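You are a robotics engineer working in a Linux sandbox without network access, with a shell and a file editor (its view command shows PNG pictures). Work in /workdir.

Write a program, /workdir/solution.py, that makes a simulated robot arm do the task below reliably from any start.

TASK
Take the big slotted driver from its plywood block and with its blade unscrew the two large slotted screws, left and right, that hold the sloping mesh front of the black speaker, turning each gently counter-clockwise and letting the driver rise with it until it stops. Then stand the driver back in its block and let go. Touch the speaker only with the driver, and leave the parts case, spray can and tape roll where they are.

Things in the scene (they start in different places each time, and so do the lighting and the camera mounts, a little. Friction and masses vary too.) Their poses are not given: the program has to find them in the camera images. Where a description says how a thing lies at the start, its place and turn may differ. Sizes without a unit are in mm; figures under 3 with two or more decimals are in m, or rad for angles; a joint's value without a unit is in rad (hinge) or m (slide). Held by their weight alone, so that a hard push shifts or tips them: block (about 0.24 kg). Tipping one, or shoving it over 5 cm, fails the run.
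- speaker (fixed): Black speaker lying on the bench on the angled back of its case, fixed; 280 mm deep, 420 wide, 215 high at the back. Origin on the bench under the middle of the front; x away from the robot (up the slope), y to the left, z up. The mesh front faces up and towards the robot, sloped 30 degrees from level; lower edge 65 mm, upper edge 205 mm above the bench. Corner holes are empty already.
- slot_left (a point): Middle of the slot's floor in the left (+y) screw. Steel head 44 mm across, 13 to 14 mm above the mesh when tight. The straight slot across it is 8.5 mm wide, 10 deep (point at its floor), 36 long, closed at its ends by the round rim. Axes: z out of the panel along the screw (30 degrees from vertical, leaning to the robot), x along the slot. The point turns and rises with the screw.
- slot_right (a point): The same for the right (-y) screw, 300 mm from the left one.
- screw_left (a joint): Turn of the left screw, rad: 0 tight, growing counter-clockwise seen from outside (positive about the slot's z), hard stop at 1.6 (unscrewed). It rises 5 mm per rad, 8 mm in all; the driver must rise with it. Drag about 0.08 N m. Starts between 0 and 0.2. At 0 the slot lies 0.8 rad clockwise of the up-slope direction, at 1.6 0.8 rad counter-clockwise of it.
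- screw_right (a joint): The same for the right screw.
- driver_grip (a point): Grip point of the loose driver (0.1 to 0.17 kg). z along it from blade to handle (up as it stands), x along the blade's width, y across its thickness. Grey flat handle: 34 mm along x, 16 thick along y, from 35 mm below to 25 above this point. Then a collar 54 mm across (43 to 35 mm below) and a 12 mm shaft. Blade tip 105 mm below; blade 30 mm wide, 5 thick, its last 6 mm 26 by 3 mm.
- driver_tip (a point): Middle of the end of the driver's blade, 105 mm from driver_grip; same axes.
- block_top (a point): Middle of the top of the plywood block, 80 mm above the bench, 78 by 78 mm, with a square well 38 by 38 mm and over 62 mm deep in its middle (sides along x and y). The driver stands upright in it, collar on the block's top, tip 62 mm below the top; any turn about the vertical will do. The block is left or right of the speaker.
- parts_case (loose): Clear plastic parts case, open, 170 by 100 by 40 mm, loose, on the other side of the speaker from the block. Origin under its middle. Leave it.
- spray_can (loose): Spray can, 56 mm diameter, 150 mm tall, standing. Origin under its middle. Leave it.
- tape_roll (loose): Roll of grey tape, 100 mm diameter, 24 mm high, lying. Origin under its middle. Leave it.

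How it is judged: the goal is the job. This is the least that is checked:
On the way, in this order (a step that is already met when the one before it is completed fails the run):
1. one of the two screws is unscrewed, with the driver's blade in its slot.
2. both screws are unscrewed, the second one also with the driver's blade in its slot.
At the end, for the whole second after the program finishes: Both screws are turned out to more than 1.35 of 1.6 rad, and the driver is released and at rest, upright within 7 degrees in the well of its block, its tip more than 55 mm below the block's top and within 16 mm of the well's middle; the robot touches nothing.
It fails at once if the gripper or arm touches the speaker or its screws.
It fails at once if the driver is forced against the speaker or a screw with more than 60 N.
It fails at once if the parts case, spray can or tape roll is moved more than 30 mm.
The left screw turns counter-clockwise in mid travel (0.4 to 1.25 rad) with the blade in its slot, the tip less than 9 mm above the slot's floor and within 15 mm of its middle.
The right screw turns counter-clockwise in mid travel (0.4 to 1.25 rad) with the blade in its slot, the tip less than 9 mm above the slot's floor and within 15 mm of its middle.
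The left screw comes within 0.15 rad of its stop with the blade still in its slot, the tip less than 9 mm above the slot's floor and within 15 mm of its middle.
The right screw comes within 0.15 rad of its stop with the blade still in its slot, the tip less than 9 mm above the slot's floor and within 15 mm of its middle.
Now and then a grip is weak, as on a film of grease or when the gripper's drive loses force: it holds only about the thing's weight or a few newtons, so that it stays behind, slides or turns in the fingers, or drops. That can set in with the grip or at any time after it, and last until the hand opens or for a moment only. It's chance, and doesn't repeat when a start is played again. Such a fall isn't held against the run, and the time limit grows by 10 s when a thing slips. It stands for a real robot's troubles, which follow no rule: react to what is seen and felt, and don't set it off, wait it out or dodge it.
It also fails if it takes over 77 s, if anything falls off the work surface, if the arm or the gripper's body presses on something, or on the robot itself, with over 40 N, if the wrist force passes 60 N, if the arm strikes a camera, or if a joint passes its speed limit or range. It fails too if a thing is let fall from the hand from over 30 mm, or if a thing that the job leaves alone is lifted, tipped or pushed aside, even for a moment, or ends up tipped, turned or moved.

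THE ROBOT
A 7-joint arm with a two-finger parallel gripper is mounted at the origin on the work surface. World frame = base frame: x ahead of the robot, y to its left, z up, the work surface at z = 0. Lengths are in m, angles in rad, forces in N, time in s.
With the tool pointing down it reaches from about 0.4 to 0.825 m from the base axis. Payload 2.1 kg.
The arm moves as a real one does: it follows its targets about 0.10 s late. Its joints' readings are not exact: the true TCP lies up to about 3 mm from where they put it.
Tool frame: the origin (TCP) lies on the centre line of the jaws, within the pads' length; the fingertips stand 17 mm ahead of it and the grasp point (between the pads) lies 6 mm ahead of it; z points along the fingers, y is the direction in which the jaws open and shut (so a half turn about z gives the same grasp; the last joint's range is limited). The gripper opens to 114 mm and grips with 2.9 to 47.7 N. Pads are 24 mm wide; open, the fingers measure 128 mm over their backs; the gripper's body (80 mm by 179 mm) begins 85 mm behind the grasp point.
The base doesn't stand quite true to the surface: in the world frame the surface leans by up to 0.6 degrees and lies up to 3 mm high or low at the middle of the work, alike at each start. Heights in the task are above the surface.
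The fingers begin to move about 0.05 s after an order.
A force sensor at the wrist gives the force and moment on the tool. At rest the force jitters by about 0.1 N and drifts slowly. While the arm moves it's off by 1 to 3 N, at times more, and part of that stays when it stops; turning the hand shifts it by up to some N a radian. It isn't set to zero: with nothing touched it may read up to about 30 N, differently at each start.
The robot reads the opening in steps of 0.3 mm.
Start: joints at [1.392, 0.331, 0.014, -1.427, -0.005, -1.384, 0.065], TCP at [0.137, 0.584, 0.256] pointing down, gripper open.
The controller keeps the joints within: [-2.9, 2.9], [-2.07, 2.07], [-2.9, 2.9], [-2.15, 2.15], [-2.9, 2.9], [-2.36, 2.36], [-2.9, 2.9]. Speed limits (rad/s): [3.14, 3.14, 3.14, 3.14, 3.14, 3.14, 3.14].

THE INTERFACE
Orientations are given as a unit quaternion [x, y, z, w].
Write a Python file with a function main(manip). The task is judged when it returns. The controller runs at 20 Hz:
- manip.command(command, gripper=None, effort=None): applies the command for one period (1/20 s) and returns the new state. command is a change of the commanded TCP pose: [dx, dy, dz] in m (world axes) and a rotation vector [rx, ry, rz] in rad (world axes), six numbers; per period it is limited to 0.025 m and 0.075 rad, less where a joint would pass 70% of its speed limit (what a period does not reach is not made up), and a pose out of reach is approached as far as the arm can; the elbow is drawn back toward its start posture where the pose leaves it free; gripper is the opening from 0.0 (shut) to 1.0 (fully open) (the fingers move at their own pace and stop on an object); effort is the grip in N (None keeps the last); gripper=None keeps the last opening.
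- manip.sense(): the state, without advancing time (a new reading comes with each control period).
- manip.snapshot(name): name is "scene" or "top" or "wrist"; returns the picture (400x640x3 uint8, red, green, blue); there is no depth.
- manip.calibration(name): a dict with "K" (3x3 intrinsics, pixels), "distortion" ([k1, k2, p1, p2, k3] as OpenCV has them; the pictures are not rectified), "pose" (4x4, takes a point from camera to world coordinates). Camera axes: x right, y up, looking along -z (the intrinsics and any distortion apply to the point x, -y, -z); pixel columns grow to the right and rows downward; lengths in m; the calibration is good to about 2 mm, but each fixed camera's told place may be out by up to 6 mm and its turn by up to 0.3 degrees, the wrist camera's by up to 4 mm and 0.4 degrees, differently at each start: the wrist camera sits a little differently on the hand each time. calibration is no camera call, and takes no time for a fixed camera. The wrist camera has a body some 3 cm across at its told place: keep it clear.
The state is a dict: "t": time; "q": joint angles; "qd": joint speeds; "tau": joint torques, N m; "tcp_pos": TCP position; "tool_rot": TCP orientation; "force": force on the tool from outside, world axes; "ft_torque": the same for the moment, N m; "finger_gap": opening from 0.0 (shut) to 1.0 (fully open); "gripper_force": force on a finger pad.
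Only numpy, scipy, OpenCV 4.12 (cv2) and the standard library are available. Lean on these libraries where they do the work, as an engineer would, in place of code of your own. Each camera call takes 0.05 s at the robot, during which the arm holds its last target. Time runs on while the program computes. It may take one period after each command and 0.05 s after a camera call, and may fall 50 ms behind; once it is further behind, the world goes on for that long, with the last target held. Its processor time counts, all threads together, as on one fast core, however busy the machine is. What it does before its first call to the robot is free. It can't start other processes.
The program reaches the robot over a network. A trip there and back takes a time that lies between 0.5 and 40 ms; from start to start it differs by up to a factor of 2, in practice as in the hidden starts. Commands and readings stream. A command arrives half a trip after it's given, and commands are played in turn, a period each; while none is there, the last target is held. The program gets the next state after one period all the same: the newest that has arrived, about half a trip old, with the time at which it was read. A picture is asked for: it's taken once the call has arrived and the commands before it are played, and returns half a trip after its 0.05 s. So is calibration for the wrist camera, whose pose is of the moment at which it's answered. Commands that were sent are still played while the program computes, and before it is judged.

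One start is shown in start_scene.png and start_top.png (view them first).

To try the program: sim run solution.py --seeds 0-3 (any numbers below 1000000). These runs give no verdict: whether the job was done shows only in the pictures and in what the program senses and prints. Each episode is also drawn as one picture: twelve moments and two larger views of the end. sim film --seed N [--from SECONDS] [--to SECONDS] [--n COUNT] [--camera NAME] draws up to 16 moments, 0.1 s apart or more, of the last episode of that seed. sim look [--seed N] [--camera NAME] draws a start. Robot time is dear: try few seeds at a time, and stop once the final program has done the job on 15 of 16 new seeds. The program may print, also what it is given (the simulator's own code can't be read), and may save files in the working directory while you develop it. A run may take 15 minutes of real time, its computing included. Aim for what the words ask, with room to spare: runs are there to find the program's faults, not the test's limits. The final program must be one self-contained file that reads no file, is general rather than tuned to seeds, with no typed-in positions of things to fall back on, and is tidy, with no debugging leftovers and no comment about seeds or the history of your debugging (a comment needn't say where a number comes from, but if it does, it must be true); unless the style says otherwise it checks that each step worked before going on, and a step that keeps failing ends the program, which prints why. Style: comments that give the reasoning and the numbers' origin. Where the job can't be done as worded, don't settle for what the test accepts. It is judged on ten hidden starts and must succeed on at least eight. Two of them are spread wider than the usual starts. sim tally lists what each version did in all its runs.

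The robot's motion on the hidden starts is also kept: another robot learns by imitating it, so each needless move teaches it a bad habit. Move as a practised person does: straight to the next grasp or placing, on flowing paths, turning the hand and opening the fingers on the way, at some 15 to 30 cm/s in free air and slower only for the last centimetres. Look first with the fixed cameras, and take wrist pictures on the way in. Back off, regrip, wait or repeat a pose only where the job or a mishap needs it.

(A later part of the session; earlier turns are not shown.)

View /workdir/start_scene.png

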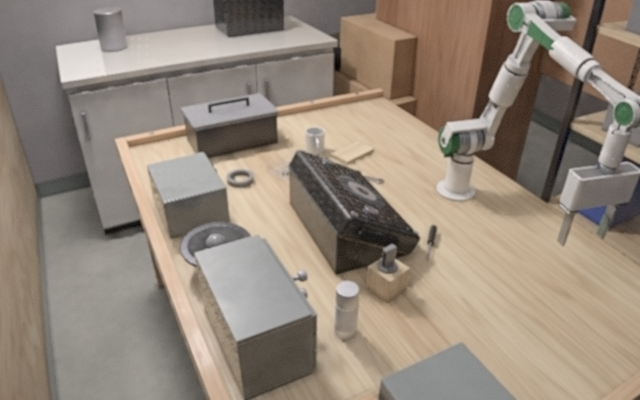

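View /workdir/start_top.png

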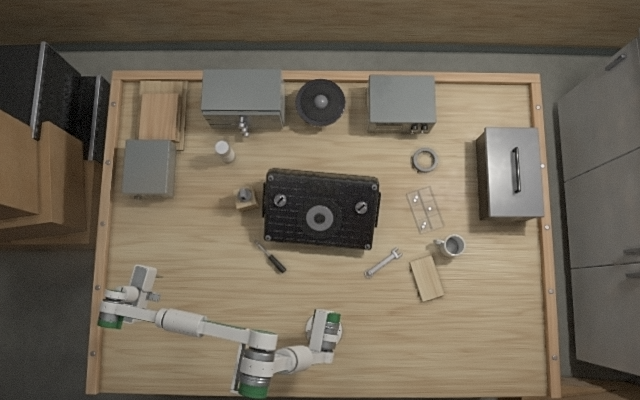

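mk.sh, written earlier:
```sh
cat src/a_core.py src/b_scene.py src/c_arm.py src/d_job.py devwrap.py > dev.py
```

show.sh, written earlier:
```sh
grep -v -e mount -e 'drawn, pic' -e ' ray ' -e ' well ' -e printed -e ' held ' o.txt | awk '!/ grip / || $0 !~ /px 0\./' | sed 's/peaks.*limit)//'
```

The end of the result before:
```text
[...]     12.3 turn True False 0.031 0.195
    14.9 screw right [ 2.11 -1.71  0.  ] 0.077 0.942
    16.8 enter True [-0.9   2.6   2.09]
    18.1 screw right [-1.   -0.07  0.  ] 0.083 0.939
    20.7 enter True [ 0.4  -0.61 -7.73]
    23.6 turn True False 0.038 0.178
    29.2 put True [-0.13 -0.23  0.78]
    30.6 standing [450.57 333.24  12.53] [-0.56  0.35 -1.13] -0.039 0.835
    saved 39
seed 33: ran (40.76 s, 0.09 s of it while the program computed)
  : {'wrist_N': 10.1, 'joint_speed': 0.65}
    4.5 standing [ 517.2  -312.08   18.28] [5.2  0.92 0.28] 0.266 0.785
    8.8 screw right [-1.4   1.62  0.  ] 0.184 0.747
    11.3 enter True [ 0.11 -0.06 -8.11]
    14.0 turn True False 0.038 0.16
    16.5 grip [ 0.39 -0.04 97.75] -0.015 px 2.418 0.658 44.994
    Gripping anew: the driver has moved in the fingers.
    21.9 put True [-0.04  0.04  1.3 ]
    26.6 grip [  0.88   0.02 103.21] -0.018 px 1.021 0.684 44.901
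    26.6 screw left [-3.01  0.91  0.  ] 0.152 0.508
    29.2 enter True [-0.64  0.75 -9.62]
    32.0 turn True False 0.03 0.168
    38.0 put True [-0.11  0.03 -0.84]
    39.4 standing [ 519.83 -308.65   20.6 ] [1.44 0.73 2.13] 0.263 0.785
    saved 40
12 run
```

```bash
cd /workdir; cat src/a_core.py src/b_scene.py
```

```bash
cd /workdir; cat src/c_arm.py; cat devwrap.py show.sh mk.sh tt.py
```

```bash
cd /workdir; cat src/d_job.py
```

```text
from collections import deque

import cv2
import numpy as np
from scipy.spatial.transform import Rotation

cv2.setNumThreads(1)  # all threads' processor time is charged, so more of them gain nothing

X, Y, Z = np.eye(3)


class Failure(Exception):
    """The job cannot go on; the message says why."""


# ---------------------------------------------------------------- geometry

def pose(position=(0, 0, 0), rotvec=(0, 0, 0)):
    """4x4 pose from a position and a rotation vector."""
    T = np.eye(4)
    T[:3, :3] = cv2.Rodrigues(np.array(rotvec, float))[0]
    T[:3, 3] = position
    return T


def shifted(T, shifts):
    """A stack of poses: T with each of the shifts, given in its own axes."""
    stack = np.tile(T, (len(shifts), 1, 1))
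    stack[:, :3, 3] = apply(T, shifts)
    return stack


def lattice(*steps):
    """All combinations of the given values, one per row."""
    return np.stack(np.meshgrid(*steps), -1).reshape(-1, len(steps))


def inverse(T):
    return np.linalg.inv(T)


def apply(T, points):
    """Points moved by a pose, or by each of a stack of poses."""
    shift = T[:3, 3] if T.ndim == 2 else T[:, None, :3, 3]
    return np.asarray(points) @ T[..., :3, :3].swapaxes(-1, -2) + shift


def turn_between(A, B):
    """World rotation vector that takes the orientation of A to that of B."""
    return Rotation.from_matrix(B[:3, :3] @ A[:3, :3].T).as_rotvec()


def moved(T, shift=(0, 0, 0), rotvec=(0, 0, 0)):
    """T shifted, and turned about its own origin, both in world axes."""
    out = pose(T[:3, 3] + shift, rotvec)
    out[:3, :3] = out[:3, :3] @ T[:3, :3]
    return out


def unit(v):
    return v / (np.linalg.norm(v, axis=-1, keepdims=True) + 1e-12)


def limited(v, size):
    return v * min(1.0, size / (np.linalg.norm(v) + 1e-12))


def circle(radius, z=0.0, centre=(0, 0), count=40, span=(0, 2 * np.pi)):
    """Points on a circle about z, and the outward direction at each."""
    a = np.linspace(*span, count, endpoint=False) + (span[1] - span[0]) / (2 * count)
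    out = np.c_[np.cos(a), np.sin(a), 0 * a]
    return out * radius + [*centre, z], out


# ---------------------------------------------------------------- pictures

class View:
    """A picture with its camera. `camera` takes camera points to the frame worked in."""

    def __init__(self, image, calibration, camera=None):
        self.rgb = image.astype(np.float32)
        self.K, self.distortion = calibration["K"], calibration["distortion"]
        self.camera = calibration["pose"] if camera is None else camera

    def project(self, points):
        """Pixels of points. Written out, as cv2.projectPoints also computes a large Jacobian."""
        p = (points - self.camera[:3, 3]) @ self.camera[:3, :3]
        x, y = p[..., 0] / -p[..., 2], p[..., 1] / p[..., 2]
        k1, k2, p1, p2, k3 = self.distortion
        r2 = x * x + y * y
        radial = 1 + r2 * (k1 + r2 * (k2 + r2 * k3))
        u = x * radial + 2 * p1 * x * y + p2 * (r2 + 2 * x * x)
        v = y * radial + 2 * p2 * x * y + p1 * (r2 + 2 * y * y)
        return np.stack([self.K[0, 0] * u + self.K[0, 2], self.K[1, 1] * v + self.K[1, 2]], -1)

    def brightness(self):
        """Log brightness: a step in it is the same in bright and in dim light."""
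        return cv2.log(cv2.transform(self.rgb, np.full((1, 3), 1 / 3)) + 12)


def sample(image, pixels):
    """Bilinear values of an image at an array of pixels."""
    count, width = pixels.size // 2, 256  # remap wants a grid with sides under 32768
    grid = np.zeros((-(-count // width) * width, 2), np.float32)
    grid[:count] = pixels.reshape(-1, 2)
    values = cv2.remap(image, grid.reshape(-1, width, 2), None, cv2.INTER_LINEAR,
                       borderMode=cv2.BORDER_REPLICATE)
    return values.reshape(len(grid), -1)[:count].reshape(pixels.shape[:-1] + image.shape[2:])


# Brightness and two colour differences. The colours are weighted up because grey, green and
# wood differ far less in them than shadows do in brightness.
EDGE_CHANNELS = np.array([[1 / 3, 1 / 3, 1 / 3], [2.0, -2.0, 0], [0, 1.5, -1.5]])
EDGE_STEP = 0.5  # pixels between the samples across an edge


def segment(a, b, count):
    """Points along a straight edge, clear of its rounded ends, with their tangents."""
    a, b = np.array(a, float), np.array(b, float)
    points = a + np.linspace(0.1, 0.9, count)[:, None] * (b - a)
    return np.hstack([points, np.tile(unit(b - a), (count, 1))])


def arc(radius, z, count, span=(0, 2 * np.pi)):
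    """Points along a circular edge about z, with their tangents."""
    points, out = circle(radius, z, count=count, span=span)
    return np.hstack([points, np.cross(Z, out)])


def edge_pixels(view, T, edges):
    """Where the edges of a thing at T appear, and the direction across each in the picture."""
    pixels = view.project(apply(T, edges[..., :3]))
    along = unit(view.project(apply(T, edges[..., :3] + 1e-4 * edges[..., 3:])) - pixels)
    return pixels, along[..., ::-1] * [1, -1]


def edge_strength(view, pixels, across, offsets):
    """Contrast across each edge point at each offset, relative to the local brightness."""
    at = pixels[..., None, :] + offsets[:, None] * across[..., None, :]
    step = 0.7 * across[..., None, :]
    along = step[..., ::-1] * [1, -1]
    ahead = sample(view.rgb, at + step + along) + sample(view.rgb, at + step - along)
    behind = sample(view.rgb, at - step + along) + sample(view.rgb, at - step - along)
    level = (ahead + behind).mean((-1, -2))[..., None] / 2 + 30
    return np.linalg.norm((ahead - behind) @ EDGE_CHANNELS.T, axis=-1) / level


def edge_score(view, T, edges, blur=0.7):
    """How well edges are borne out at each pose of a stack; a few strong ones do not decide."""
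    pixels, across = edge_pixels(view, T, edges)
    low, high = np.clip([pixels.min((0, 1)) - 6, pixels.max((0, 1)) + 7], 0, None).astype(int)
    part = view.rgb[min(low[1], len(view.rgb) - 8):high[1], min(low[0], view.rgb.shape[1] - 8):high[0]]
    level = cv2.blur(part @ np.float32(EDGE_CHANNELS[0]), (5, 5))[..., None] + 30
    channels = cv2.transform(part, EDGE_CHANNELS)
    u, v = (cv2.Sobel(channels, -1, *d, scale=1 / 3) / level for d in ((1, 0), (0, 1)))
    tensor = cv2.GaussianBlur(cv2.merge([a @ np.float32([1, 1, 1]) for a in (u * u, u * v, v * v)]), (0, 0), blur)
    uu, uv, vv = np.moveaxis(sample(tensor, pixels - low), -1, 0)
    x, y = across[..., 0], across[..., 1]
    return np.tanh(np.sqrt(abs(uu * x * x + 2 * uv * x * y + vv * y * y)) / 0.25).mean(-1)


def best_shift(view, T, edges, reach):
    """The shift in whole pixels that lays the edges best on the picture's."""
    pixels, across = edge_pixels(view, T, edges)
    steps = np.arange(-reach, reach + 1.0)
    shifts = lattice(steps, steps)
    offsets = np.arange(-1.5 * reach, 1.5 * reach + 1, EDGE_STEP)
    total = 0
    for k in (-1, 0, 1):  # an edge point slides along its edge, so look there as well
        slide = k * reach * 0.4 * across[:, ::-1] * [1, -1]
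        strength = np.tanh(edge_strength(view, pixels + slide, across, offsets) / 0.25)
        index = np.round((shifts @ across.T - offsets[0]) / EDGE_STEP).astype(int)
        total = total + strength[np.arange(len(pixels)), index].mean(1)
    return shifts[np.argmax(total)]


def fit_edges(view, T, edges, spread, reaches=(4, 2.5, 1.5, 1.5), shift=(0, 0)):
    """Fit the pose of a thing to the picture's edges, starting from T.

    `spread` is how far T is trusted, as a shift and a turn in the thing's own axes. `shift`
    moves the first search, in pixels. Returns the pose and the share of the edge points
    that found an edge within 0.8 pixels.
    """
    spread = np.array(spread, float)
    change = np.zeros(6)  # in units of spread
    placed = lambda c: T @ pose(*np.split(c * spread, 2))
    for reach in reaches:
        pixels, across = edge_pixels(view, placed(change), edges)
        offsets = np.arange(-reach - EDGE_STEP, reach + 1.5 * EDGE_STEP, EDGE_STEP)
        strength = edge_strength(view, pixels + shift, across, offsets)
        before, here, after = strength[:, :-2], strength[:, 1:-1], strength[:, 2:]
        nearness = np.exp(-0.5 * (offsets[1:-1] / reach) ** 2)
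        peaks = np.where((here >= before) & (here > after), here * nearness, 0)
        pick = np.arange(len(edges)), peaks.argmax(1)
        bend = np.minimum(before[pick] - 2 * here[pick] + after[pick], -1e-6)
        found = offsets[1:-1][pick[1]] + across @ shift
        found += EDGE_STEP * np.clip(0.5 * (before[pick] - after[pick]) / bend, -0.5, 0.5)
        trust = np.clip(peaks[pick] / 0.15, 0, 1) ** 2
        slopes = np.stack([((view.project(apply(placed(change + 1e-3 * e), edges[:, :3])) - pixels)
                            * across).sum(1) / 1e-3 for e in np.eye(6)], 1)
        step, miss = np.zeros(6), found - across @ shift
        for _ in range(5):  # reweighted least squares, which lets stray edges go
            weight = trust / (1 + (miss / (0.3 * reach)) ** 2) ** 2
            step = np.linalg.solve(slopes.T * weight @ slopes + np.eye(6),
                                   slopes.T * weight @ found - change)
            miss = found - slopes @ step
        change, shift = change + step, np.zeros(2)
    return placed(change), np.mean((abs(miss) < 0.8) & (trust > 0.2))


# ---------------------------------------------------------------- the things' shapes
# Sizes are the task's unless they are said to be measured.

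# The panel's frame: origin in the middle of the mesh, x up the slope, z out of the mesh.
SLOPE = np.radians(30)
PANEL_HEIGHT = 0.135        # half way between the lower (65 mm) and the upper edge (205 mm)
SPEAKER_TOP = 0.215
SPEAKER_HALF = np.array([0.140, 0.210])
RING_AT = (-0.020, 0.0)     # the grey ring on the mesh, measured in top pictures
RING_RADII = (0.021, 0.050)
SCREW_UP = 0.040            # the screws' place up the slope, measured likewise
SCREW_SIDE = {"left": 0.150, "right": -0.150}
HEAD_HEIGHT = 0.0135        # of a tight screw above the mesh
SLOT_DEPTH = 0.010
SLOT_TIGHT = -0.8           # the slot's direction from up-slope when the screw is tight
SCREW_STOP = 1.6
PITCH = 0.005               # rise per radian

# The driver's frame: origin at the tip, z towards the handle, x along the blade's width.
COLLAR_RADIUS = 0.0266      # the mean over its facets
COLLAR_Z = (0.062, 0.070)
HANDLE_HALF = np.array([0.017, 0.008])
HANDLE_TOP = 0.130
BLOCK_HEIGHT = 0.080
WELL_HALF = 0.019

# The gripper, in the tool frame.
FULL_GAP = 0.114
FINGERTIP = 0.017
BODY_HALF = np.array([0.040, 0.0895])
BODY_Z = -0.079             # 85 mm behind the grasp point, which is 6 mm ahead of the TCP


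def finger_edges():
    """Outline of the wide-open fingers, measured as the mean over 24 wrist pictures."""
    edges = []
    half, front, back = 0.011, 0.0146, -0.0433  # of a pad
    for side in (1, -1):
        pad = side * FULL_GAP / 2
        inner, outer = pad + side * 0.0004, pad + side * 0.0016
        edges += [segment([half, pad, front], [-half, pad, front], 12),
                  segment([-half, pad, front], [-half, pad, back], 14),
                  segment([half, inner, front], [half, outer, front], 3),
                  segment([-half, inner, back], [-half, outer, back], 3),
                  segment([0.012, side * 0.0626, 0.017], [0.012, side * 0.0661, -0.06], 16),
                  segment([-0.012, side * 0.0596, -0.04], [-0.012, side * 0.0596, -0.06], 6)]
    return np.vstack(edges)


def behind_box(eye, points, low, high):
    """Which points a box hides from the eye."""
    ray = points - eye + 1e-9
    a, b = (np.array(low) - eye) / ray, (np.array(high) - eye) / ray
    enter, leave = np.minimum(a, b).max(1), np.maximum(a, b).min(1)
    return (enter < leave) & (enter < 0.995)


def collar_edges(eye):
    """The collar's edges as seen from `eye`, which is given in the driver's frame."""
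    facing = np.arctan2(eye[1], eye[0])
    edges = np.vstack([arc(COLLAR_RADIUS, COLLAR_Z[1], 48),
                       arc(COLLAR_RADIUS, COLLAR_Z[0], 8, (facing - 0.7, facing + 0.7))])
    margin = HANDLE_HALF + 0.001
    return edges[~behind_box(eye, edges[:, :3], [*-margin, COLLAR_Z[1]], [*margin, HANDLE_TOP])]


def held_driver_edges():
    """What the wrist camera sees of the driver between the fingers, measured in its pictures.

    That is the near half of the 16-sided collar, the black strip on the handle's narrow side,
    the far edge of the handle's top, and a corner of the blade just beyond the collar.
    """
    corner = lambda k, z: [0.027 * np.cos(k * np.pi / 8), 0.027 * np.sin(k * np.pi / 8), z]
    facet = lambda k, z: segment(corner(k, z), corner(k + 1, z), 5)[1:-1]
    strip = [[0.0175, -0.006, 0.077], [0.0175, 0.006, 0.077], [0.017, 0.006, 0.1227], [0.017, -0.006, 0.1227]]
    return np.vstack([*(facet(k, COLLAR_Z[1]) for k in (-5, -4, -2, -1, 0, 1, 3, 4)),
                      *(facet(k, COLLAR_Z[0]) for k in range(-3, 3)),
                      *(segment(strip[i - 1], strip[i], 6) for i in range(4)),
                      segment([-0.0165, -0.005, 0.1295], [-0.0165, 0.005, 0.1295], 6),
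                      segment([0.0153, -0.002, 0.003], [0.0153, 0.002, 0.003], 4)])


def handle_edges():
    """The four edges of the handle's top, set in a little because they are rounded."""
    corners = [[*((HANDLE_HALF - 0.0005) * s), HANDLE_TOP - 0.0005]
               for s in ((1, 1), (-1, 1), (-1, -1), (1, -1))]
    return np.vstack([segment(corners[i - 1], corners[i], 10 if i % 2 else 5) for i in range(4)])


# ---------------------------------------------------------------- finding things

def level_grid(height, cell):
    """Points at one height over the part of the bench in front of the robot that it reaches."""
    x, y = np.meshgrid(np.arange(0.2, 0.85, cell), np.arange(-0.7, 0.7, cell), indexing="ij")
    return np.stack([x, y, np.full_like(x, height)], -1)


def find_panel(top):
    """The panel's pose: its place from the grey ring, its turn from the two bright screws."""
    light, cell, n = top.brightness(), 0.004, 18
    grid = level_grid(PANEL_HEIGHT + RING_AT[0] * np.sin(SLOPE), cell)
    radius = np.hypot(*np.mgrid[-n:n + 1, -n:n + 1]) * cell
    ring = np.where(radius < RING_RADII[0], 0.3, radius < RING_RADII[1]).astype(np.float32)
    match = cv2.matchTemplate(sample(light, top.project(grid)), ring, cv2.TM_CCOEFF_NORMED)
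    if match.max() < 0.6:  # the ring scores 0.75 and more, anything else under 0.6
        raise Failure("the speaker's ring is not in the top picture")
    centre = grid[n:, n:][np.unravel_index(match.argmax(), match.shape)]
    panels = [pose(centre, yaw * Z) @ pose(rotvec=-SLOPE * Y) @ pose([-RING_AT[0], 0, 0])
              for yaw in np.arange(-1.0, 1.0, 0.015)]
    on, off = (np.vstack([circle(r, HEAD_HEIGHT, (SCREW_UP, y), 16)[0] for y in SCREW_SIDE.values()])
               for r in (0.017, 0.028))
    seen = lambda points: sample(light, top.project(np.array([apply(T, points) for T in panels])))
    return panels[np.argmax((seen(on) - seen(off)).mean(1))]


def speaker_frame(panel):
    """The level frame on the bench under the middle of the panel."""
    return pose([*panel[:2, 3], 0], np.arctan2(panel[1, 0], panel[0, 0]) * Z)


def find_standing_driver(top, panel):
    """Where the driver's tip is: its collar is a dark, colourless disc with wood all round."""
    cell = 0.003
    grid = level_grid(BLOCK_HEIGHT + 0.010, cell)
    rgb = sample(top.rgb, top.project(grid))
    light, wood = np.log(rgb[..., 0] + 8), cv2.blur(rgb[..., 0] - rgb[..., 2], (2, 2))
    tint = wood / (rgb[..., 0] + 10)
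    wood, tint = wood / np.median(wood[::4, ::4]), tint / np.median(tint[::4, ::4])  # bench = 1
    darker, greyer, wooden = [], [], []
    for way in circle(1, count=16)[0][:, :2]:
        at = lambda image, r: np.roll(image, np.round(-r * way / cell).astype(int), (0, 1))
        darker.append(at(light, 0.034) - at(light, 0.021))
        greyer.append(at(wood, 0.036) - at(wood, 0.018))
        wooden.append(at(tint, 0.036))  # which the rim round a mug's dark inside is not
    # The fourth worst of 16 directions forgives a shadow, but not a corner or a thin thing.
    darker, greyer, wooden = (np.sort(a, 0)[3].clip(0, 1) for a in (darker, greyer, wooden))
    score = cv2.blur(np.sqrt(darker * greyer) * wooden, (3, 3))
    score *= speaker_height(panel, grid, 0.02) == 0
    score *= abs(apply(inverse(speaker_frame(panel)), grid)[..., 1]) > 0.1  # left or right of it
    score *= np.linalg.norm(grid[..., :2], axis=-1) > 0.35  # the hand cannot work nearer the base
    if score.max() < 0.1:  # the collar scores 0.2 and more
        raise Failure("the driver is not in the top picture")
    return np.array([*grid[np.unravel_index(score.argmax(), score.shape)][:2], BLOCK_HEIGHT - COLLAR_Z[0]])


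def fit_standing_driver(view, tip):
    """The upright driver's pose in a wrist picture, and the share of its outline that was found."""
    edges = collar_edges(view.camera[:3, 3] - tip)
    steps = np.arange(-0.028, 0.0281, 0.002)  # the top camera is out by up to some 20 mm
    tries = shifted(pose(tip), lattice(steps, steps, 0))
    inner, outer = (sample(view.rgb, view.project(apply(tries, edges[::2, :3] * [k, k, 1])))
                    for k in (0.9, 1.1))
    woodier = (outer - inner) @ [1, 0, -1] / (outer[..., 0] + 20)
    T = tries[np.argmax(np.tanh(woodier / 0.15).mean(1))]
    T, _ = fit_edges(view, T, edges, [0.005, 0.005, 0.002, 0, 0, 0], (3, 2))
    turns = np.array([T @ pose(rotvec=yaw * Z) for yaw in np.arange(-np.pi / 2, np.pi / 2, 0.07)])
    top = handle_edges()
    T = turns[np.argmax(edge_score(view, turns, top))]
    edges = np.vstack([collar_edges(apply(inverse(T), view.camera[:3, 3])), top])
    return fit_edges(view, T, edges, [0.003, 0.003, 0.003, 0, 0, 0.1], (2.5, 1.5, 1.5))


def fit_held_driver(view, expected, across, along, turn):
    """The driver's pose in the tool frame, which `view` is given in, and the share of it found.

    Between flat pads it can only slide across and along, and turn about its y. It is sought
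    within those ranges of where it is expected.
    """
    pivot = pose([0, 0, 0.090])
    edges = held_driver_edges() - np.r_[pivot[:3, 3], 0, 0, 0]
    # A slide along the camera's ray changes the picture little, so those steps can be long.
    ray = apply(inverse(expected @ pivot), view.camera[:3, 3]) * [1, 0, 1]
    steps = lambda reach, step: step * np.arange(-round(reach / step), round(reach / step) + 1)
    slid = shifted(expected @ pivot, lattice(steps(across, 0.0007), steps(along, 0.003)) @ [X, ray / ray[2]])
    tries = np.vstack([slid @ pose(rotvec=a * Y) for a in steps(turn, 0.015)])
    if len(tries) > 1000:
        tries = tries[np.argsort(-edge_score(view, tries, edges[1::3], 1.0))[:1000]]
    start = tries[np.argmax(edge_score(view, tries, edges))]
    T, share = fit_edges(view, start, edges, [0.002, 0.0005, 0.003, 0.002, 0.015, 0], (2, 1.5, 1.5))
    return T @ inverse(pivot), share


def screw_pattern(cell, half, angle=0.0):
    """The head from above, x down the rows: a bright rim, and a bright cheek each side of the slot.

    Measured in wrist pictures: rim from 17.7 to 21.3 mm, cheeks 25 long and out to 15.7 mm.
    """
    rows, columns = np.mgrid[-half:half + 1, -half:half + 1] * cell * 1e3
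    x = abs(rows * np.cos(angle) + columns * np.sin(angle))
    y = abs(columns * np.cos(angle) - rows * np.sin(angle))
    inside = lambda depth: np.clip(0.5 + depth / 1.2, 0, 1)  # edges about a pixel wide
    rim = inside(1.8 - abs(np.hypot(x, y) - 19.5))
    cheeks = inside(12.5 - x) * inside(y - 4.25) * inside(15.7 - y)
    return np.maximum(rim, cheeks).astype(np.float32)


SLOT_PATTERNS = {angle: screw_pattern(0.001, 22, angle)
                 for angle in np.arange(SLOT_TIGHT - 0.1, SLOT_TIGHT + SCREW_STOP + 0.15, 0.12)}


def fit_screw(view, head):
    """The pose of a screw's top in the plane of `head` (x along the slot), and how well it matched."""
    def flat(T, cell, half):
        x, y = np.mgrid[-half:half + 1, -half:half + 1] * cell
        return sample(view.rgb, view.project(apply(T, np.stack([x, y, 0 * x], -1)))) @ np.float32([1, 1, 1])

    search, best = np.sqrt(flat(head, 0.001, 47)), (-1, None)
    for angle, pattern in SLOT_PATTERNS.items():
        match = cv2.matchTemplate(search, pattern, cv2.TM_CCOEFF_NORMED)
        if match.max() > best[0]:
            at = np.array(np.unravel_index(match.argmax(), match.shape)) - 25
            best = match.max(), head @ pose([*at * 0.001, 0], angle * Z)
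    cell, half = 0.0005, 46
    pattern, patch = screw_pattern(cell, half), flat(best[1], cell, half)
    patch = np.minimum(patch, np.percentile(patch[pattern > 0.9], 60))  # glints would pull the fit
    try:
        match, warp = cv2.findTransformECC(
            pattern, patch, np.eye(2, 3, dtype=np.float32), cv2.MOTION_AFFINE,
            (cv2.TERM_CRITERIA_COUNT | cv2.TERM_CRITERIA_EPS, 10, 3e-4), None, 3)
    except cv2.error:
        return best[1], 1.0, 0.0
    y, x = (warp @ [half, half, 1] - half) * cell
    found = best[1] @ pose([x, y, 0], np.arctan2(warp[0, 1], warp[1, 1]) * Z)
    ray = found[:3, 3] - view.camera[:3, 3]
    NOTES.append(('scale', np.linalg.norm(ray) * (1 / warp[0, 0] - 1), np.linalg.norm(ray) * (1 / warp[1, 1] - 1)))
    return found, 1 / warp[1, 1] + 0.016, match


def fit_well(view, top):
    """The middle of the well's mouth near `top`, and the share of its outline that was found."""
    corners = [[*(WELL_HALF * np.array(s)), 0] for s in ((1, 1), (-1, 1), (-1, -1), (1, -1))]
    edges = np.vstack([segment(corners[i - 1], corners[i], 10) for i in range(4)])
    steps = np.arange(-0.012, 0.0121, 0.002)
    shifts = shifted(pose(top), lattice(steps, steps, 0))
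    # The well is darker than the block's top, which tells it from the joints in the plywood.
    light = view.brightness()
    rim, best = edges[1::2, :3], (-np.inf, None)
    for yaw in np.arange(0, np.pi / 2, 0.12):
        tries = shifts @ pose(rotvec=yaw * Z)
        inner, outer = (sample(light, view.project(apply(tries, rim * k))) for k in (0.88, 1.12))
        score = np.tanh((outer - inner) / 0.2).mean(1)
        if score.max() > best[0]:
            best = score.max(), tries[score.argmax()]
    T, share = fit_edges(view, best[1], edges, [0.003, 0.003, 0.001, 0, 0, 0.1], (3, 2, 1.5))
    return T[:3, 3], share


def speaker_height(panel, points, margin):
    """The highest that the speaker is within `margin` of each point, zero if it is further off."""
    local = apply(inverse(speaker_frame(panel)), points)
    over = np.all(abs(local[..., :2]) < SPEAKER_HALF + margin, -1)
    slope = PANEL_HEIGHT + 0.010 + (local[..., 0] + margin) * np.tan(SLOPE)  # with its frame
    return np.where(over, np.minimum(slope, SPEAKER_TOP), 0)
```

```text


# ---------------------------------------------------------------- the arm

PERIOD = 0.05
LAG = 0.125        # from a command to the reading that shows it, measured
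TOUCH_FORCE = 2.5  # N; on a slow move the sensor wanders by about 1
START_TCP = np.array([0.137, 0.584, 0.256])
FREE_SPEED = 0.27  # m/s in free air
TURN_SPEED = 1.2   # rad/s in free air; the controller allows 1.5
BLEND = np.hanning(13)[1:-1] / np.hanning(13).sum()  # rounds starts and corners over 0.55 s

# From a fit of the arm's links to its readings: the elbow meets its limit when the wrist comes
# within 0.44 m of the shoulder.
SHOULDER = np.array([0, 0, 0.214])
WRIST = np.array([0, 0, -0.323])  # in the tool frame
WRIST_NEAREST = 0.455


def tcp_pose(state):
    return pose(state["tcp_pos"], Rotation.from_quat(state["tool_rot"]).as_rotvec())


def between(A, B, share):
    return moved(A, share * (B[:3, 3] - A[:3, 3]), share * turn_between(A, B))


class Arm:
    """Moves a frame that is fixed in the hand: the driver's tip, or where that is to be."""

    def __init__(self, manip):
        self.manip = manip
        self.state = manip.sense()
        # The controller starts from the stated start pose, pointing down; the joints' play puts
        # the first reading some 2 mm off it.
        start = moved(self.tcp, limited(START_TCP - self.tcp[:3, 3], 0.003), np.cross(self.tcp[:3, 2], -Z))
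        self.sent = deque([(self.state["t"] - k * PERIOD, start) for k in (1, 0)], maxlen=12)
        self.felt = deque(maxlen=8)  # the latest forces and moments
        self.gripper = self.effort = None
        self.held = np.eye(4)  # the moved frame, in the tool frame
        self.restart(self.target)

    @property
    def tcp(self):
        return tcp_pose(self.state)

    @property
    def target(self):
        """The controller's target, as far as it is known."""
        return self.sent[-1][1]

    @property
    def tip(self):
        """Where the moved frame's origin is, by the latest reading."""
        return apply(self.tcp, self.held[:3, 3])

    @property
    def gap(self):
        return self.state["finger_gap"] * FULL_GAP

    def set_gap(self, gap, effort=None):
        """The fingers follow from the next command on."""
        self.gripper, self.effort = gap / FULL_GAP, effort

    def restart(self, tcp):
        """Begin a new path, from rest at `tcp`."""
        self.path = deque([tcp] * len(BLEND), maxlen=len(BLEND))
        self.aim = tcp @ self.held

    def hold(self, frame):
        """From now on move this frame, given in the tool frame."""
        self.aim = self.aim @ inverse(self.held) @ frame
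        self.held = frame

    def tcp_for(self, aim):
        """The TCP pose that puts the held frame at `aim`.

        Close to the base the tilted hand would fold the elbow past its limit. The hand then
        leans outwards about the tip; the slot has play for the few degrees that this takes.
        """
        for _ in range(3):
            wrist = apply(aim @ inverse(self.held), WRIST)
            short = WRIST_NEAREST - np.linalg.norm(wrist - SHOULDER)
            if short > 0:
                lever = np.cross(wrist - aim[:3, 3], unit(wrist - SHOULDER))
                aim = moved(aim, rotvec=lever * short / (lever @ lever))
        return aim @ inverse(self.held)

    def send(self, tcp):
        """Command a TCP pose for one period."""
        change = np.r_[limited(tcp[:3, 3] - self.target[:3, 3], 0.024),
                       limited(turn_between(self.target, tcp), 0.072)]
        self.state = self.manip.command(change, gripper=self.gripper, effort=self.effort)
        if self.state["t"] - self.sent[-1][0] > 1.5 * PERIOD:  # the target stood still for a picture
            self.sent.append((self.state["t"] - PERIOD, self.target))
        self.sent.append((self.state["t"], moved(self.target, change[:3], change[3:])))
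        self.felt.append(np.r_[self.state["force"], self.state["ft_torque"]])
        NOTES.append(('send', self.state["t"], tcp, self.tcp, self.held))

    def trim(self, shift, turn=(0, 0, 0)):
        """Note that the tip is this far from where it was sent; the next command makes up for it."""
        for k, (t, T) in enumerate(list(self.sent)):
            self.sent[k] = t, moved(T @ self.held, shift, turn) @ inverse(self.held)

    def make_up_lost_motion(self):
        """The controller drops what a joint cannot do in a period; notice that and send it again.

        Small errors are left to the joints' own servos, since chasing them sets the arm swaying.
        """
        times = [t for t, _ in self.sent]
        at = np.interp(self.state["t"] - LAG, times, range(len(times)))
        i = min(int(at), len(times) - 2)
        before, after = self.sent[i][1] @ self.held, self.sent[i + 1][1] @ self.held
        expected, actual = between(before, after, at - i), self.tcp @ self.held
        shift, turn = (actual - expected)[:3, 3], turn_between(expected, actual)
        # The lag is known only to half a period, so half a step more is no error either.
        shift -= limited(shift, 0.004 + 0.5 * np.linalg.norm((after - before)[:3, 3]))
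        turn -= limited(turn, 0.015 + 0.5 * np.linalg.norm(turn_between(before, after)))
        if shift.any() or turn.any():
            self.trim(0.15 * shift, 0.15 * turn)

    def advance(self, aim, free=True):
        """One period along the rounded path, whose unrounded head is now at `aim`.

        `free` says that nothing is being touched, so that any error is the arm's own.
        """
        self.aim = aim
        self.path.append(self.tcp_for(aim))
        mean = np.tensordot(BLEND, np.array(self.path) @ self.held, 1)
        u, _, vt = np.linalg.svd(mean[:3, :3])
        mean[:3, :3] = u @ vt
        if free:
            self.make_up_lost_motion()
        self.send(mean @ inverse(self.held))

    def glide(self, goal, speed=FREE_SPEED, free=True, watch=lambda: None):
        """Head straight for `goal`, without stopping: the next move blends in."""
        start = self.aim
        time = max(np.linalg.norm(goal[:3, 3] - start[:3, 3]) / speed,
                   np.linalg.norm(turn_between(start, goal)) / TURN_SPEED)
        steps = max(1, round(time / PERIOD))
        for k in range(1, steps + 1):
            self.advance(between(start, goal, k / steps), free)
            watch()

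    def arrive(self):
        """Run out the blend, which brings the arm to rest at its aim."""
        for _ in BLEND:
            self.advance(self.aim)

    def stop(self):
        """Stop at once where the arm is, which also takes the pressure off a contact."""
        self.restart(self.tcp)
        self.send(self.tcp)

    def lower(self, frame, stages, gate=None, play=None):
        """Go down the z axis of `frame` until the tip meets something; return whether it did.

        `stages` are pairs of a height and the speed down to it. A joint that reverses sticks
        and pulls the tip aside for a moment, so the tip passes the height `gate` only once it
        is within `play` of the axis along x and y.
        """
        height, waited, run_out = apply(inverse(frame), self.aim[:3, 3])[2], 0, len(BLEND) + 3
        while run_out:
            was = apply(inverse(frame), self.tip)
            speed = next((v for low, v in stages if height > low), 0)
            run_out -= speed == 0
            if gate is not None and height <= gate:
                if np.all(abs(was[:2]) < play) or waited > 36:
                    gate = None
                else:
                    speed, waited = 0, waited + 1
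                    if waited % 12 == 0:  # by now the error is a lasting one
                        self.trim(frame[:3, :2] @ was[:2])
                        log('trim', was * 1e3)
            height -= speed * PERIOD
            self.advance(frame @ pose([0, 0, height]), free=False)
            # The sensor's offset wanders, more so at speed, but a contact builds up far faster.
            push = np.array(self.felt)[:, :3] @ frame[:3, 2]
            pace = np.linalg.norm(apply(inverse(frame), self.tip) - was) / PERIOD
            if push[-1] - np.median(push[:-2]) > TOUCH_FORCE + 70 * pace:
                self.stop()
                return True
        return False

import pickle as _pk, os as _os
_main=main
class _W:
    def __init__(s,m): s.m=m;s.log=[];s.pics=[]
    def command(s,c,gripper=None,effort=None):
        st=s.m.command(c,gripper=gripper,effort=effort);s.log.append((np.array(c),gripper,st));_T[0]=st["t"];return st
    def sense(s): return s.m.sense()
    def calibration(s,n):
        c=s.m.calibration(n);s.cal=getattr(s,'cal',{});s.cal.setdefault(n,c);return c
    def snapshot(s,n):
        s0=s.m.sense();im=s.m.snapshot(n);s.pics.append(dict(name=n,im=im,s0=s0,s1=s.m.sense()));return im
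NOTES=[]
def main(m):
    w=_W(m)
    try:_main(w)
    finally:
        k=0
        while True:
            try: fd=_os.open(f'/workdir/data/r{k:03d}.pkl',_os.O_CREAT|_os.O_EXCL|_os.O_WRONLY);break
            except FileExistsError:k+=1
        with _os.fdopen(fd,'wb') as f:_pk.dump(dict(log=w.log,pics=w.pics,cal=w.cal,notes=NOTES),f)
        print('saved',k)
def log(*a):
    with np.printoptions(precision=2,suppress=True):
        print('%.1f'%_T[0],*[round(float(x),3) if isinstance(x,(float,np.floating)) else tuple(round(float(y),4) if not isinstance(y,str) else y for y in x) if isinstance(x,tuple) else x for x in a])
_T=[0]
grep -v -e mount -e 'drawn, pic' -e ' ray ' -e ' well ' -e printed -e ' held ' o.txt | awk '!/ grip / || $0 !~ /px 0\./' | sed 's/peaks.*limit)//'
cat src/a_core.py src/b_scene.py src/c_arm.py src/d_job.py devwrap.py > dev.py
import sys
exec(open('dev.py').read());exec(open('dbg.py').read())
r=pickle.load(open(f'data/r{int(sys.argv[1]):03d}.pkl','rb'));np.set_printoptions(precision=1,linewidth=200)
S=[n for n in r['notes'] if n[0]=='send'];ts=[n[1] for n in S];T=tcp(r['pics'][0]['s0']);tip=[0,0,.1]
for n,(c,g,s) in zip(S,r['log']):
    T=moved(T,c[:3],c[3:])
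    if float(sys.argv[2])<s['t']<float(sys.argv[3]):
        a=np.interp(s['t']-.125,ts,range(len(ts)));i=min(int(a),len(ts)-2);E=between(S[i][2],S[i+1][2],a-i);M=n[3];R=M[:3,:3]
        print('%.2f'%s['t'],'err',(apply(M,tip)-apply(E,tip))@R*1e3,turn_between(E,M)@R*1e3,'corr',(apply(T,tip)-apply(n[2],tip))@R*1e3,turn_between(n[2],T)@R*1e3,s['qd']*100)
```

```text


# ---------------------------------------------------------------- the job

GRIP_FORCE = 45.0
WEAK_FORCE = 42.0   # a sound grip reads within 0.3 N of the force asked for
OPEN_GAP = 0.042    # 13 mm to spare on each side of the handle, and narrow beside the speaker
DEEP_GRASP = 0.103  # TCP to tip: 44 mm of handle in the pads, fingertips 16 mm off the collar
HIGH_GRASP = 0.123  # still 24 mm of handle in the pads
LOOK_ASIDE = 0.016  # the tip stays this far short of a target, so that the collar does not hide it
BLADE_PLAY = 0.17   # the blade turns this far in the slot before it bears, measured
ATTEMPTS = 4


class Slip(Exception):
    """The grip cannot be trusted any more, but the driver is still between the fingers."""


class Dropped(Exception):
    """The driver is not between the fingers."""


def in_hand(reach):
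    """The driver's pose in the tool frame when it is gripped straight, its tip `reach` ahead."""
    return pose([0, 0, reach], np.pi * X)


class Job:
    def __init__(self, manip):
        self.manip = manip
        self.arm = Arm(manip)
        top = View(manip.snapshot("top"), manip.calibration("top"))
        self.panel = find_panel(top)
        self.stand = pose(find_standing_driver(top, self.panel))  # the driver's place in the block
        self.lens = manip.calibration("wrist")
        self.mount = self.find_camera_mount()
        self.turned = dict.fromkeys(SCREW_SIDE, 0.1)  # the middle of the range that they start in
        self.weak_for = 0.0        # how long the pad force has been low
        self.drive_dipped = False  # whether it was low since the driver was last seen

    # ------------------------------------------------------------ looking and feeling

    def find_camera_mount(self):
        """How the wrist camera really sits on the hand, from where it sees the open fingers."""
        told = inverse(tcp_pose(self.manip.sense())) @ self.lens["pose"]
        view, edges, hand = View(self.manip.snapshot("wrist"), self.lens, told), finger_edges(), np.eye(4)
        hand, share = fit_edges(view, hand, edges, [0.003] * 3 + [0.002] * 3, (6, 4, 2.5, 1.5, 1.5),
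                                best_shift(view, hand, edges, 12))
        log('mount', hand[:3, 3] * 1e3, share)
        return inverse(hand) @ told if share > 0.4 else told

    def look(self):
        """A wrist picture, as a view in the world frame and as one in the tool frame."""
        before = self.manip.sense()
        image = self.manip.snapshot("wrist")
        after = self.manip.sense()
        # The picture is taken one period before the state that comes with it.
        share = 1 - PERIOD / max(after["t"] - before["t"], PERIOD)
        tcp = between(tcp_pose(before), tcp_pose(after), share)
        NOTES.append(('look', after["t"], tcp, self.mount, self.arm.held, self.arm.aim))
        return View(image, self.lens, tcp @ self.mount), View(image, self.lens, self.mount)

    def feel_driver(self):
        if self.arm.gap < HANDLE_HALF[1]:
            raise Dropped

    def feel_grip(self):
        """To be called every period while the driver is carried to a screw."""
        self.feel_driver()
        weak = self.arm.state["gripper_force"] < WEAK_FORCE
        self.weak_for = self.weak_for + PERIOD if weak else 0.0
        self.drive_dipped |= weak
        if self.weak_for > 0.5:
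            raise Slip("the gripper has lost its force")

    def see_grip(self, hand_view):
        """Update the driver's pose in the fingers from a picture; return whether it has slipped."""
        self.feel_driver()
        held, points = self.arm.held, held_driver_edges()[:, :3]
        change = lambda T: np.linalg.norm(hand_view.project(apply(T, points))
                                          - hand_view.project(apply(held, points)), axis=1).mean()
        seen, share = fit_held_driver(hand_view, held, 0.003, 0.003, 0.03)
        if share < 0.55 or change(seen) > 1.5:  # pixels; the light alone makes up to about 1
            seen, share = max((seen, share), fit_held_driver(hand_view, held, 0.006, 0.015, 0.15),
                              key=lambda fit: fit[1])
        if share < 0.5:
            seen, share = max((seen, share), fit_held_driver(hand_view, in_hand(0.115), 0.008, 0.03, 0.6),
                              key=lambda fit: fit[1])
        slipped = change(seen) > 2.0 or share < 0.4
        log('grip', seen[:3, 3] * 1e3, seen[0, 2], 'px', change(seen), share, self.arm.state['gripper_force'])
        if share >= 0.4:
            self.arm.hold(seen if slipped else between(held, seen, 0.5))
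        return slipped

    def check_grip(self, hand_view):
        """Raise Slip unless the grip is fit for work.

        A small slip during a dip of the drive's force that is over does no harm once the new
        pose is known. One without a felt cause means grease, which only a new grip gets rid of.
        """
        slipped, held = self.see_grip(hand_view), self.arm.held
        explained, self.drive_dipped = self.drive_dipped, False
        if self.arm.state["gripper_force"] < WEAK_FORCE:
            raise Slip("the gripper has lost its force")
        if slipped and not (explained and abs(held[0, 2]) < 0.15 and held[2, 3] < HIGH_GRASP + 0.005):
            raise Slip("the driver has moved in the fingers")

    # ------------------------------------------------------------ the block

    def least_reach(self):
        """The least distance from TCP to tip at which the gripper's body clears the speaker."""
        under = apply(self.stand, lattice(*(np.linspace(-h, h, 5) for h in BODY_HALF), 0))
        return speaker_height(self.panel, under, 0.012).max() + 0.010 - self.stand[2, 3] + BODY_Z

    def above_block(self, other):
        """The lowest point over the block from which the tip's straight way to `other` is free."""
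        for height in np.arange(0.18, 0.30, 0.01):  # 0.18 clears the spray can by 30 mm
            over = moved(self.stand, (height - self.stand[2, 3]) * Z)
            way = np.linspace(over[:3, 3], other[:3, 3], 20)
            if np.all(way[:, 2] > speaker_height(self.panel, way, 0.035) + 0.025):
                break
        return over

    def approach_block(self):
        """From the start to above the driver, over the speaker and round the base."""
        arm = self.arm
        arm.hold(in_hand(DEEP_GRASP))
        arm.set_gap(OPEN_GAP)
        goal = moved(self.stand, 0.17 * Z)  # fingertips 60 mm above the speaker's top
        a, b = arm.aim[:2, 3], goal[:2, 3]
        share = np.clip(a @ (a - b) / ((a - b) @ (a - b)), 0, 1)
        nearest = a + share * (b - a)
        if np.linalg.norm(nearest) < 0.38:  # inside the hand's reach when it points down
            via = between(arm.aim, goal, share)
            via[:3, 3] = *(0.40 * unit(nearest)), goal[2, 3]
            arm.glide(via)
        arm.glide(goal)
        arm.glide(moved(self.stand, 0.115 * Z), 0.09)

    def see_standing_driver(self):
        """The driver's pose if the wrist camera sees it upright in the block, or else None."""
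        driver, share = fit_standing_driver(self.look()[0], self.stand[:3, 3])
        log('standing', driver[:3, 3] * 1e3, (driver - self.stand)[:3, 3] * 1e3, np.arctan2(driver[1, 0], driver[0, 0]), share)
        return driver if share > 0.4 else None

    def reach_down(self, driver):
        """From above, bring the open fingers down round the handle."""
        self.stand = driver
        self.arm.hold(in_hand(np.clip(self.least_reach(), DEEP_GRASP, HIGH_GRASP)))
        self.arm.glide(moved(driver, 0.055 * Z), 0.15)
        self.arm.glide(moved(driver, 0.015 * Z), 0.12)

    def pick_up(self):
        """Grip the driver, measure how it sits, and start to draw it out of the block."""
        arm = self.arm
        arm.hold(in_hand(np.clip(self.least_reach(), DEEP_GRASP, HIGH_GRASP)))
        arm.glide(self.stand, 0.08)
        for k in range(len(BLEND) + 25):
            if k == len(BLEND) - 3:  # the fingers start to shut as the hand comes to rest
                arm.set_gap(0, GRIP_FORCE)
            gap = arm.gap
            arm.advance(self.stand, free=False)
            if k > len(BLEND) and gap < 0.020 and abs(arm.gap - gap) < 0.0002:
                break
        self.feel_driver()
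        self.weak_for, self.drive_dipped = 0.0, False
        if arm.gap > 2 * HANDLE_HALF[1] + 0.003:
            raise Slip("the fingers did not shut on the handle's flats")
        held, share = fit_held_driver(self.look()[1], arm.held, 0.005, 0.009, 0.015)
        log('held', held[:3, 3] * 1e3, held[0, 2], share, arm.gap, arm.state['gripper_force'])
        if share < 0.4 or arm.state["gripper_force"] < WEAK_FORCE:
            raise Slip("the grip did not take")
        arm.hold(held)
        self.stand[:3, 3] = arm.tip
        # A picture while the blade is still in the well, where a weak grip can do no harm.
        arm.glide(moved(self.stand, 0.07 * Z), 0.13, watch=self.feel_grip)
        self.check_grip(self.look()[1])

    def put_back(self):
        """Carry the driver to the block, stand it in the well and open the fingers."""
        arm = self.arm
        mouth = COLLAR_Z[0]  # the well's, above the standing driver's tip
        in_well = lambda: np.all(abs(arm.tip - self.stand[:3, 3]) < [WELL_HALF, WELL_HALF, mouth - 0.005])
        aside = pose([-LOOK_ASIDE, 0, 0])
        if in_well():
            arm.stop()
        else:
            arm.glide(self.above_block(arm.aim) @ aside, watch=self.feel_driver)
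        for _ in range(ATTEMPTS):
            stages = [(0.012, 0.08), (max(-0.010, self.least_reach() - arm.held[2, 3] - 0.007), 0.02)]
            if in_well():
                met = arm.lower(self.stand, stages)
            else:
                arm.glide(moved(self.stand @ aside, (mouth + 0.055) * Z), 0.09, watch=self.feel_driver)
                world, hand = self.look()
                self.see_grip(hand)
                well, share = fit_well(world, self.stand[:3, 3] + mouth * Z)
                log('well', (well - self.stand[:3, 3]) * 1e3, share)
                if share > 0.5:
                    self.stand[:2, 3] = well[:2]
                arm.glide(moved(self.stand, (mouth + 0.035) * Z), 0.08)
                met = arm.lower(self.stand, [(mouth + 0.012, 0.07), (mouth - 0.006, 0.035), *stages],
                                mouth + 0.004, [0.003, 0.003])
            self.feel_driver()
            log('put', met, (arm.tip - self.stand[:3, 3]) * 1e3)
            if arm.tip[2] - self.stand[2, 3] < 0.025:  # from there it would drop home anyway
                return self.release()
            arm.glide(moved(arm.aim, (mouth + 0.09 + self.stand[2, 3] - arm.tip[2]) * Z), 0.15)
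        raise Failure(f"the driver did not go into its well in {ATTEMPTS} attempts")

    def release(self):
        self.arm.set_gap(OPEN_GAP)
        for _ in range(20):
            self.arm.advance(self.arm.aim, free=False)
            if self.arm.gap > 0.022:
                return
        raise Failure("the fingers do not open")

    def rise_and_see(self):
        """Lift the open hand off the driver, and see whether that stands in its block."""
        arm = self.arm
        arm.glide(moved(arm.aim, 0.04 * Z), 0.15)
        arm.hold(in_hand(DEEP_GRASP))
        arm.glide(moved(self.stand, 0.095 * Z), 0.15)
        arm.arrive()
        return self.see_standing_driver()

    # ------------------------------------------------------------ the screws

    def head(self, side):
        """The top of a tight screw, x up the slope."""
        return self.panel @ pose([SCREW_UP, SCREW_SIDE[side], HEAD_HEIGHT])

    def before_screw(self, side, height=0.095):
        """On the way in to a screw, the blade turned as its slot will about be."""
        return self.head(side) @ pose(rotvec=(SLOT_TIGHT + self.turned[side]) * Z) @ pose([-LOOK_ASIDE, 0, height])

    def see_slot(self, side, view):
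        """The pose of the screw's top, x along its slot. Notes how far the screw is turned."""
        head = self.head(side)
        slot, further, match = fit_screw(view, head)
        turned = self.turned[side] = turn_between(head, slot) @ head[:3, 2] - SLOT_TIGHT
        log('screw', side, apply(inverse(head), slot[:3, 3]) * 1e3, turned, match)
        if match < 0.5:
            raise Failure(f"the wrist camera does not see the {side} screw")
        # Its place along the camera's ray follows from its known height over the bench and from
        # its size in the picture; each is good to some 3 mm.
        ray = slot[:3, 3] - view.camera[:3, 3]
        by_height = (head[2, 3] + PITCH * turned * head[2, 2] - slot[2, 3]) / ray[2]
        log('ray', by_height * np.linalg.norm(ray) * 1e3, (further - 1) * np.linalg.norm(ray) * 1e3, (self.stand[2, 3] - 0.018) * 1e3)
        slot = moved(slot, ray * (by_height + further - 1) / 2)
        self.panel = moved(self.panel, (slot - head)[:3, 3] * [1, 1, 0])
        return slot

    def unscrew(self, side):
        """Go to a screw, find its slot, enter it, turn it to the stop and draw the blade out."""
        arm = self.arm
        for attempt in range(ATTEMPTS):
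            arm.glide(self.before_screw(side), watch=self.feel_grip)
            arm.glide(self.before_screw(side, 0.060), 0.07, watch=self.feel_grip)
            world, hand = self.look()
            self.check_grip(hand)
            slot = self.see_slot(side, world)
            if self.turned[side] > SCREW_STOP - 0.08:
                return
            arm.glide(slot @ pose([0, 0, 0.038]), 0.06, watch=self.feel_grip)
            met = arm.lower(slot, [(0.008, 0.05), (-SLOT_DEPTH - 0.008, 0.016)], 0.004, [0.0025, 0.0013])
            depth = -apply(inverse(slot), arm.tip)[2]
            log('enter', met, apply(inverse(slot), arm.tip) * 1e3)
            # Stopped much above the floor, the blade is on the head. If that repeats, the head
            # may be nearer than it looked, and turning will tell.
            inside = met and depth > (0.0015 if attempt else 0.0035)
            done = inside and self.turn(side, slot @ pose([0, 0, -depth]))
            self.withdraw(slot[:3, 2])
            if done:
                return
        raise Failure(f"the {side} screw did not reach its stop in {ATTEMPTS} attempts")

    def turn(self, side, start):
        """Turn the screw out, the blade resting on it as it rises; return whether its stop was felt."""
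        arm, axis, left = self.arm, start[:3, 2], SCREW_STOP - self.turned[side]
        stop, angle, history = left + BLADE_PLAY, 0.0, deque(maxlen=16)
        at_stop = jammed = False
        while angle < stop + 0.4 and not (at_stop or jammed):
            angle += PERIOD * (0.8 if angle < stop - 0.06 else 0.25)
            rise = PITCH * np.clip(angle - BLADE_PLAY, 0, left)
            arm.advance(start @ pose([0, 0, rise], angle * Z), free=False)
            self.drive_dipped |= arm.state["gripper_force"] < WEAK_FORCE
            reached = turn_between(start, arm.tcp @ arm.held) @ axis
            history.append((reached, -arm.felt[-1][3:] @ axis))
            # The sensor's offset drifts with the turn by more than the screw's drag, so the stop
            # is a rise of the moment over the line through its earlier readings.
            angles, moments = np.array(history).T
            drift = np.polyfit(angles[:9], moments[:9], 1) if reached > 0.5 * stop and len(history) == 16 else [moments[0]]
            excess = moments[-1] - np.polyval(drift, reached)
            NOTES.append(('turn', arm.state['t'], angle, reached, excess, arm.felt[-1] @ np.kron(np.eye(2), start[:3, :3])))
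            at_stop = reached > stop - 0.06 and excess > 0.15
            jammed = excess > 0.6 or np.linalg.norm((arm.felt[-1] - arm.felt[0])[:3]) > 25
        log('turn', at_stop, jammed, reached - stop, excess)
        arm.stop()
        self.turned[side] += np.clip(reached - BLADE_PLAY, 0, left)
        return at_stop

    def withdraw(self, axis):
        """Ease the blade off the slot's sides and draw it straight out."""
        arm = self.arm
        arm.glide(moved(arm.aim, 0.003 * axis, -0.3 * BLADE_PLAY * axis), 0.03, free=False)
        arm.glide(moved(arm.aim, 0.02 * axis), 0.06, free=False)
        arm.glide(moved(arm.aim, 0.02 * axis), 0.15, free=False)

    # ------------------------------------------------------------ all of it

    def run(self):
        self.approach_block()
        driver = self.see_standing_driver()
        if driver is None:
            raise Failure("the wrist camera does not see the driver in its block")
        # The top camera's error is much the same at the speaker as at the block.
        self.panel = moved(self.panel, (driver - self.stand)[:3, 3] * [1, 1, 0])
        self.reach_down(driver)
        todo = sorted(SCREW_SIDE, key=lambda s: np.linalg.norm((self.head(s) - self.stand)[:2, 3]))
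        for _ in range(ATTEMPTS + 1):
            try:
                try:
                    self.pick_up()
                    self.arm.glide(self.above_block(self.before_screw(todo[0])), watch=self.feel_grip)
                    while todo:
                        self.unscrew(todo[0])
                        todo.pop(0)
                except Slip as slip:
                    print(f"Gripping anew: {slip}.")
                self.put_back()
            except Dropped:
                log('DROPPED')
                self.arm.arrive()
                self.release()
                if np.linalg.norm((self.arm.aim - self.stand)[:2, 3]) > 0.02:
                    self.look()
                    self.manip.snapshot("top")
                    self.manip.snapshot("scene")
                    raise Failure("dropped")
                driver = self.rise_and_see()
                if driver is None:
                    raise Failure("dropped at block")
                if todo:
                    self.reach_down(driver)
            if not todo:
                if self.rise_and_see() is None:
                    raise Failure("the driver does not stand in its block")
                return
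        raise Failure("the grip keeps failing")


def main(manip):
    try:
        Job(manip).run()
    except Failure as failure:
        print(f"Stopped: {failure}.")
```

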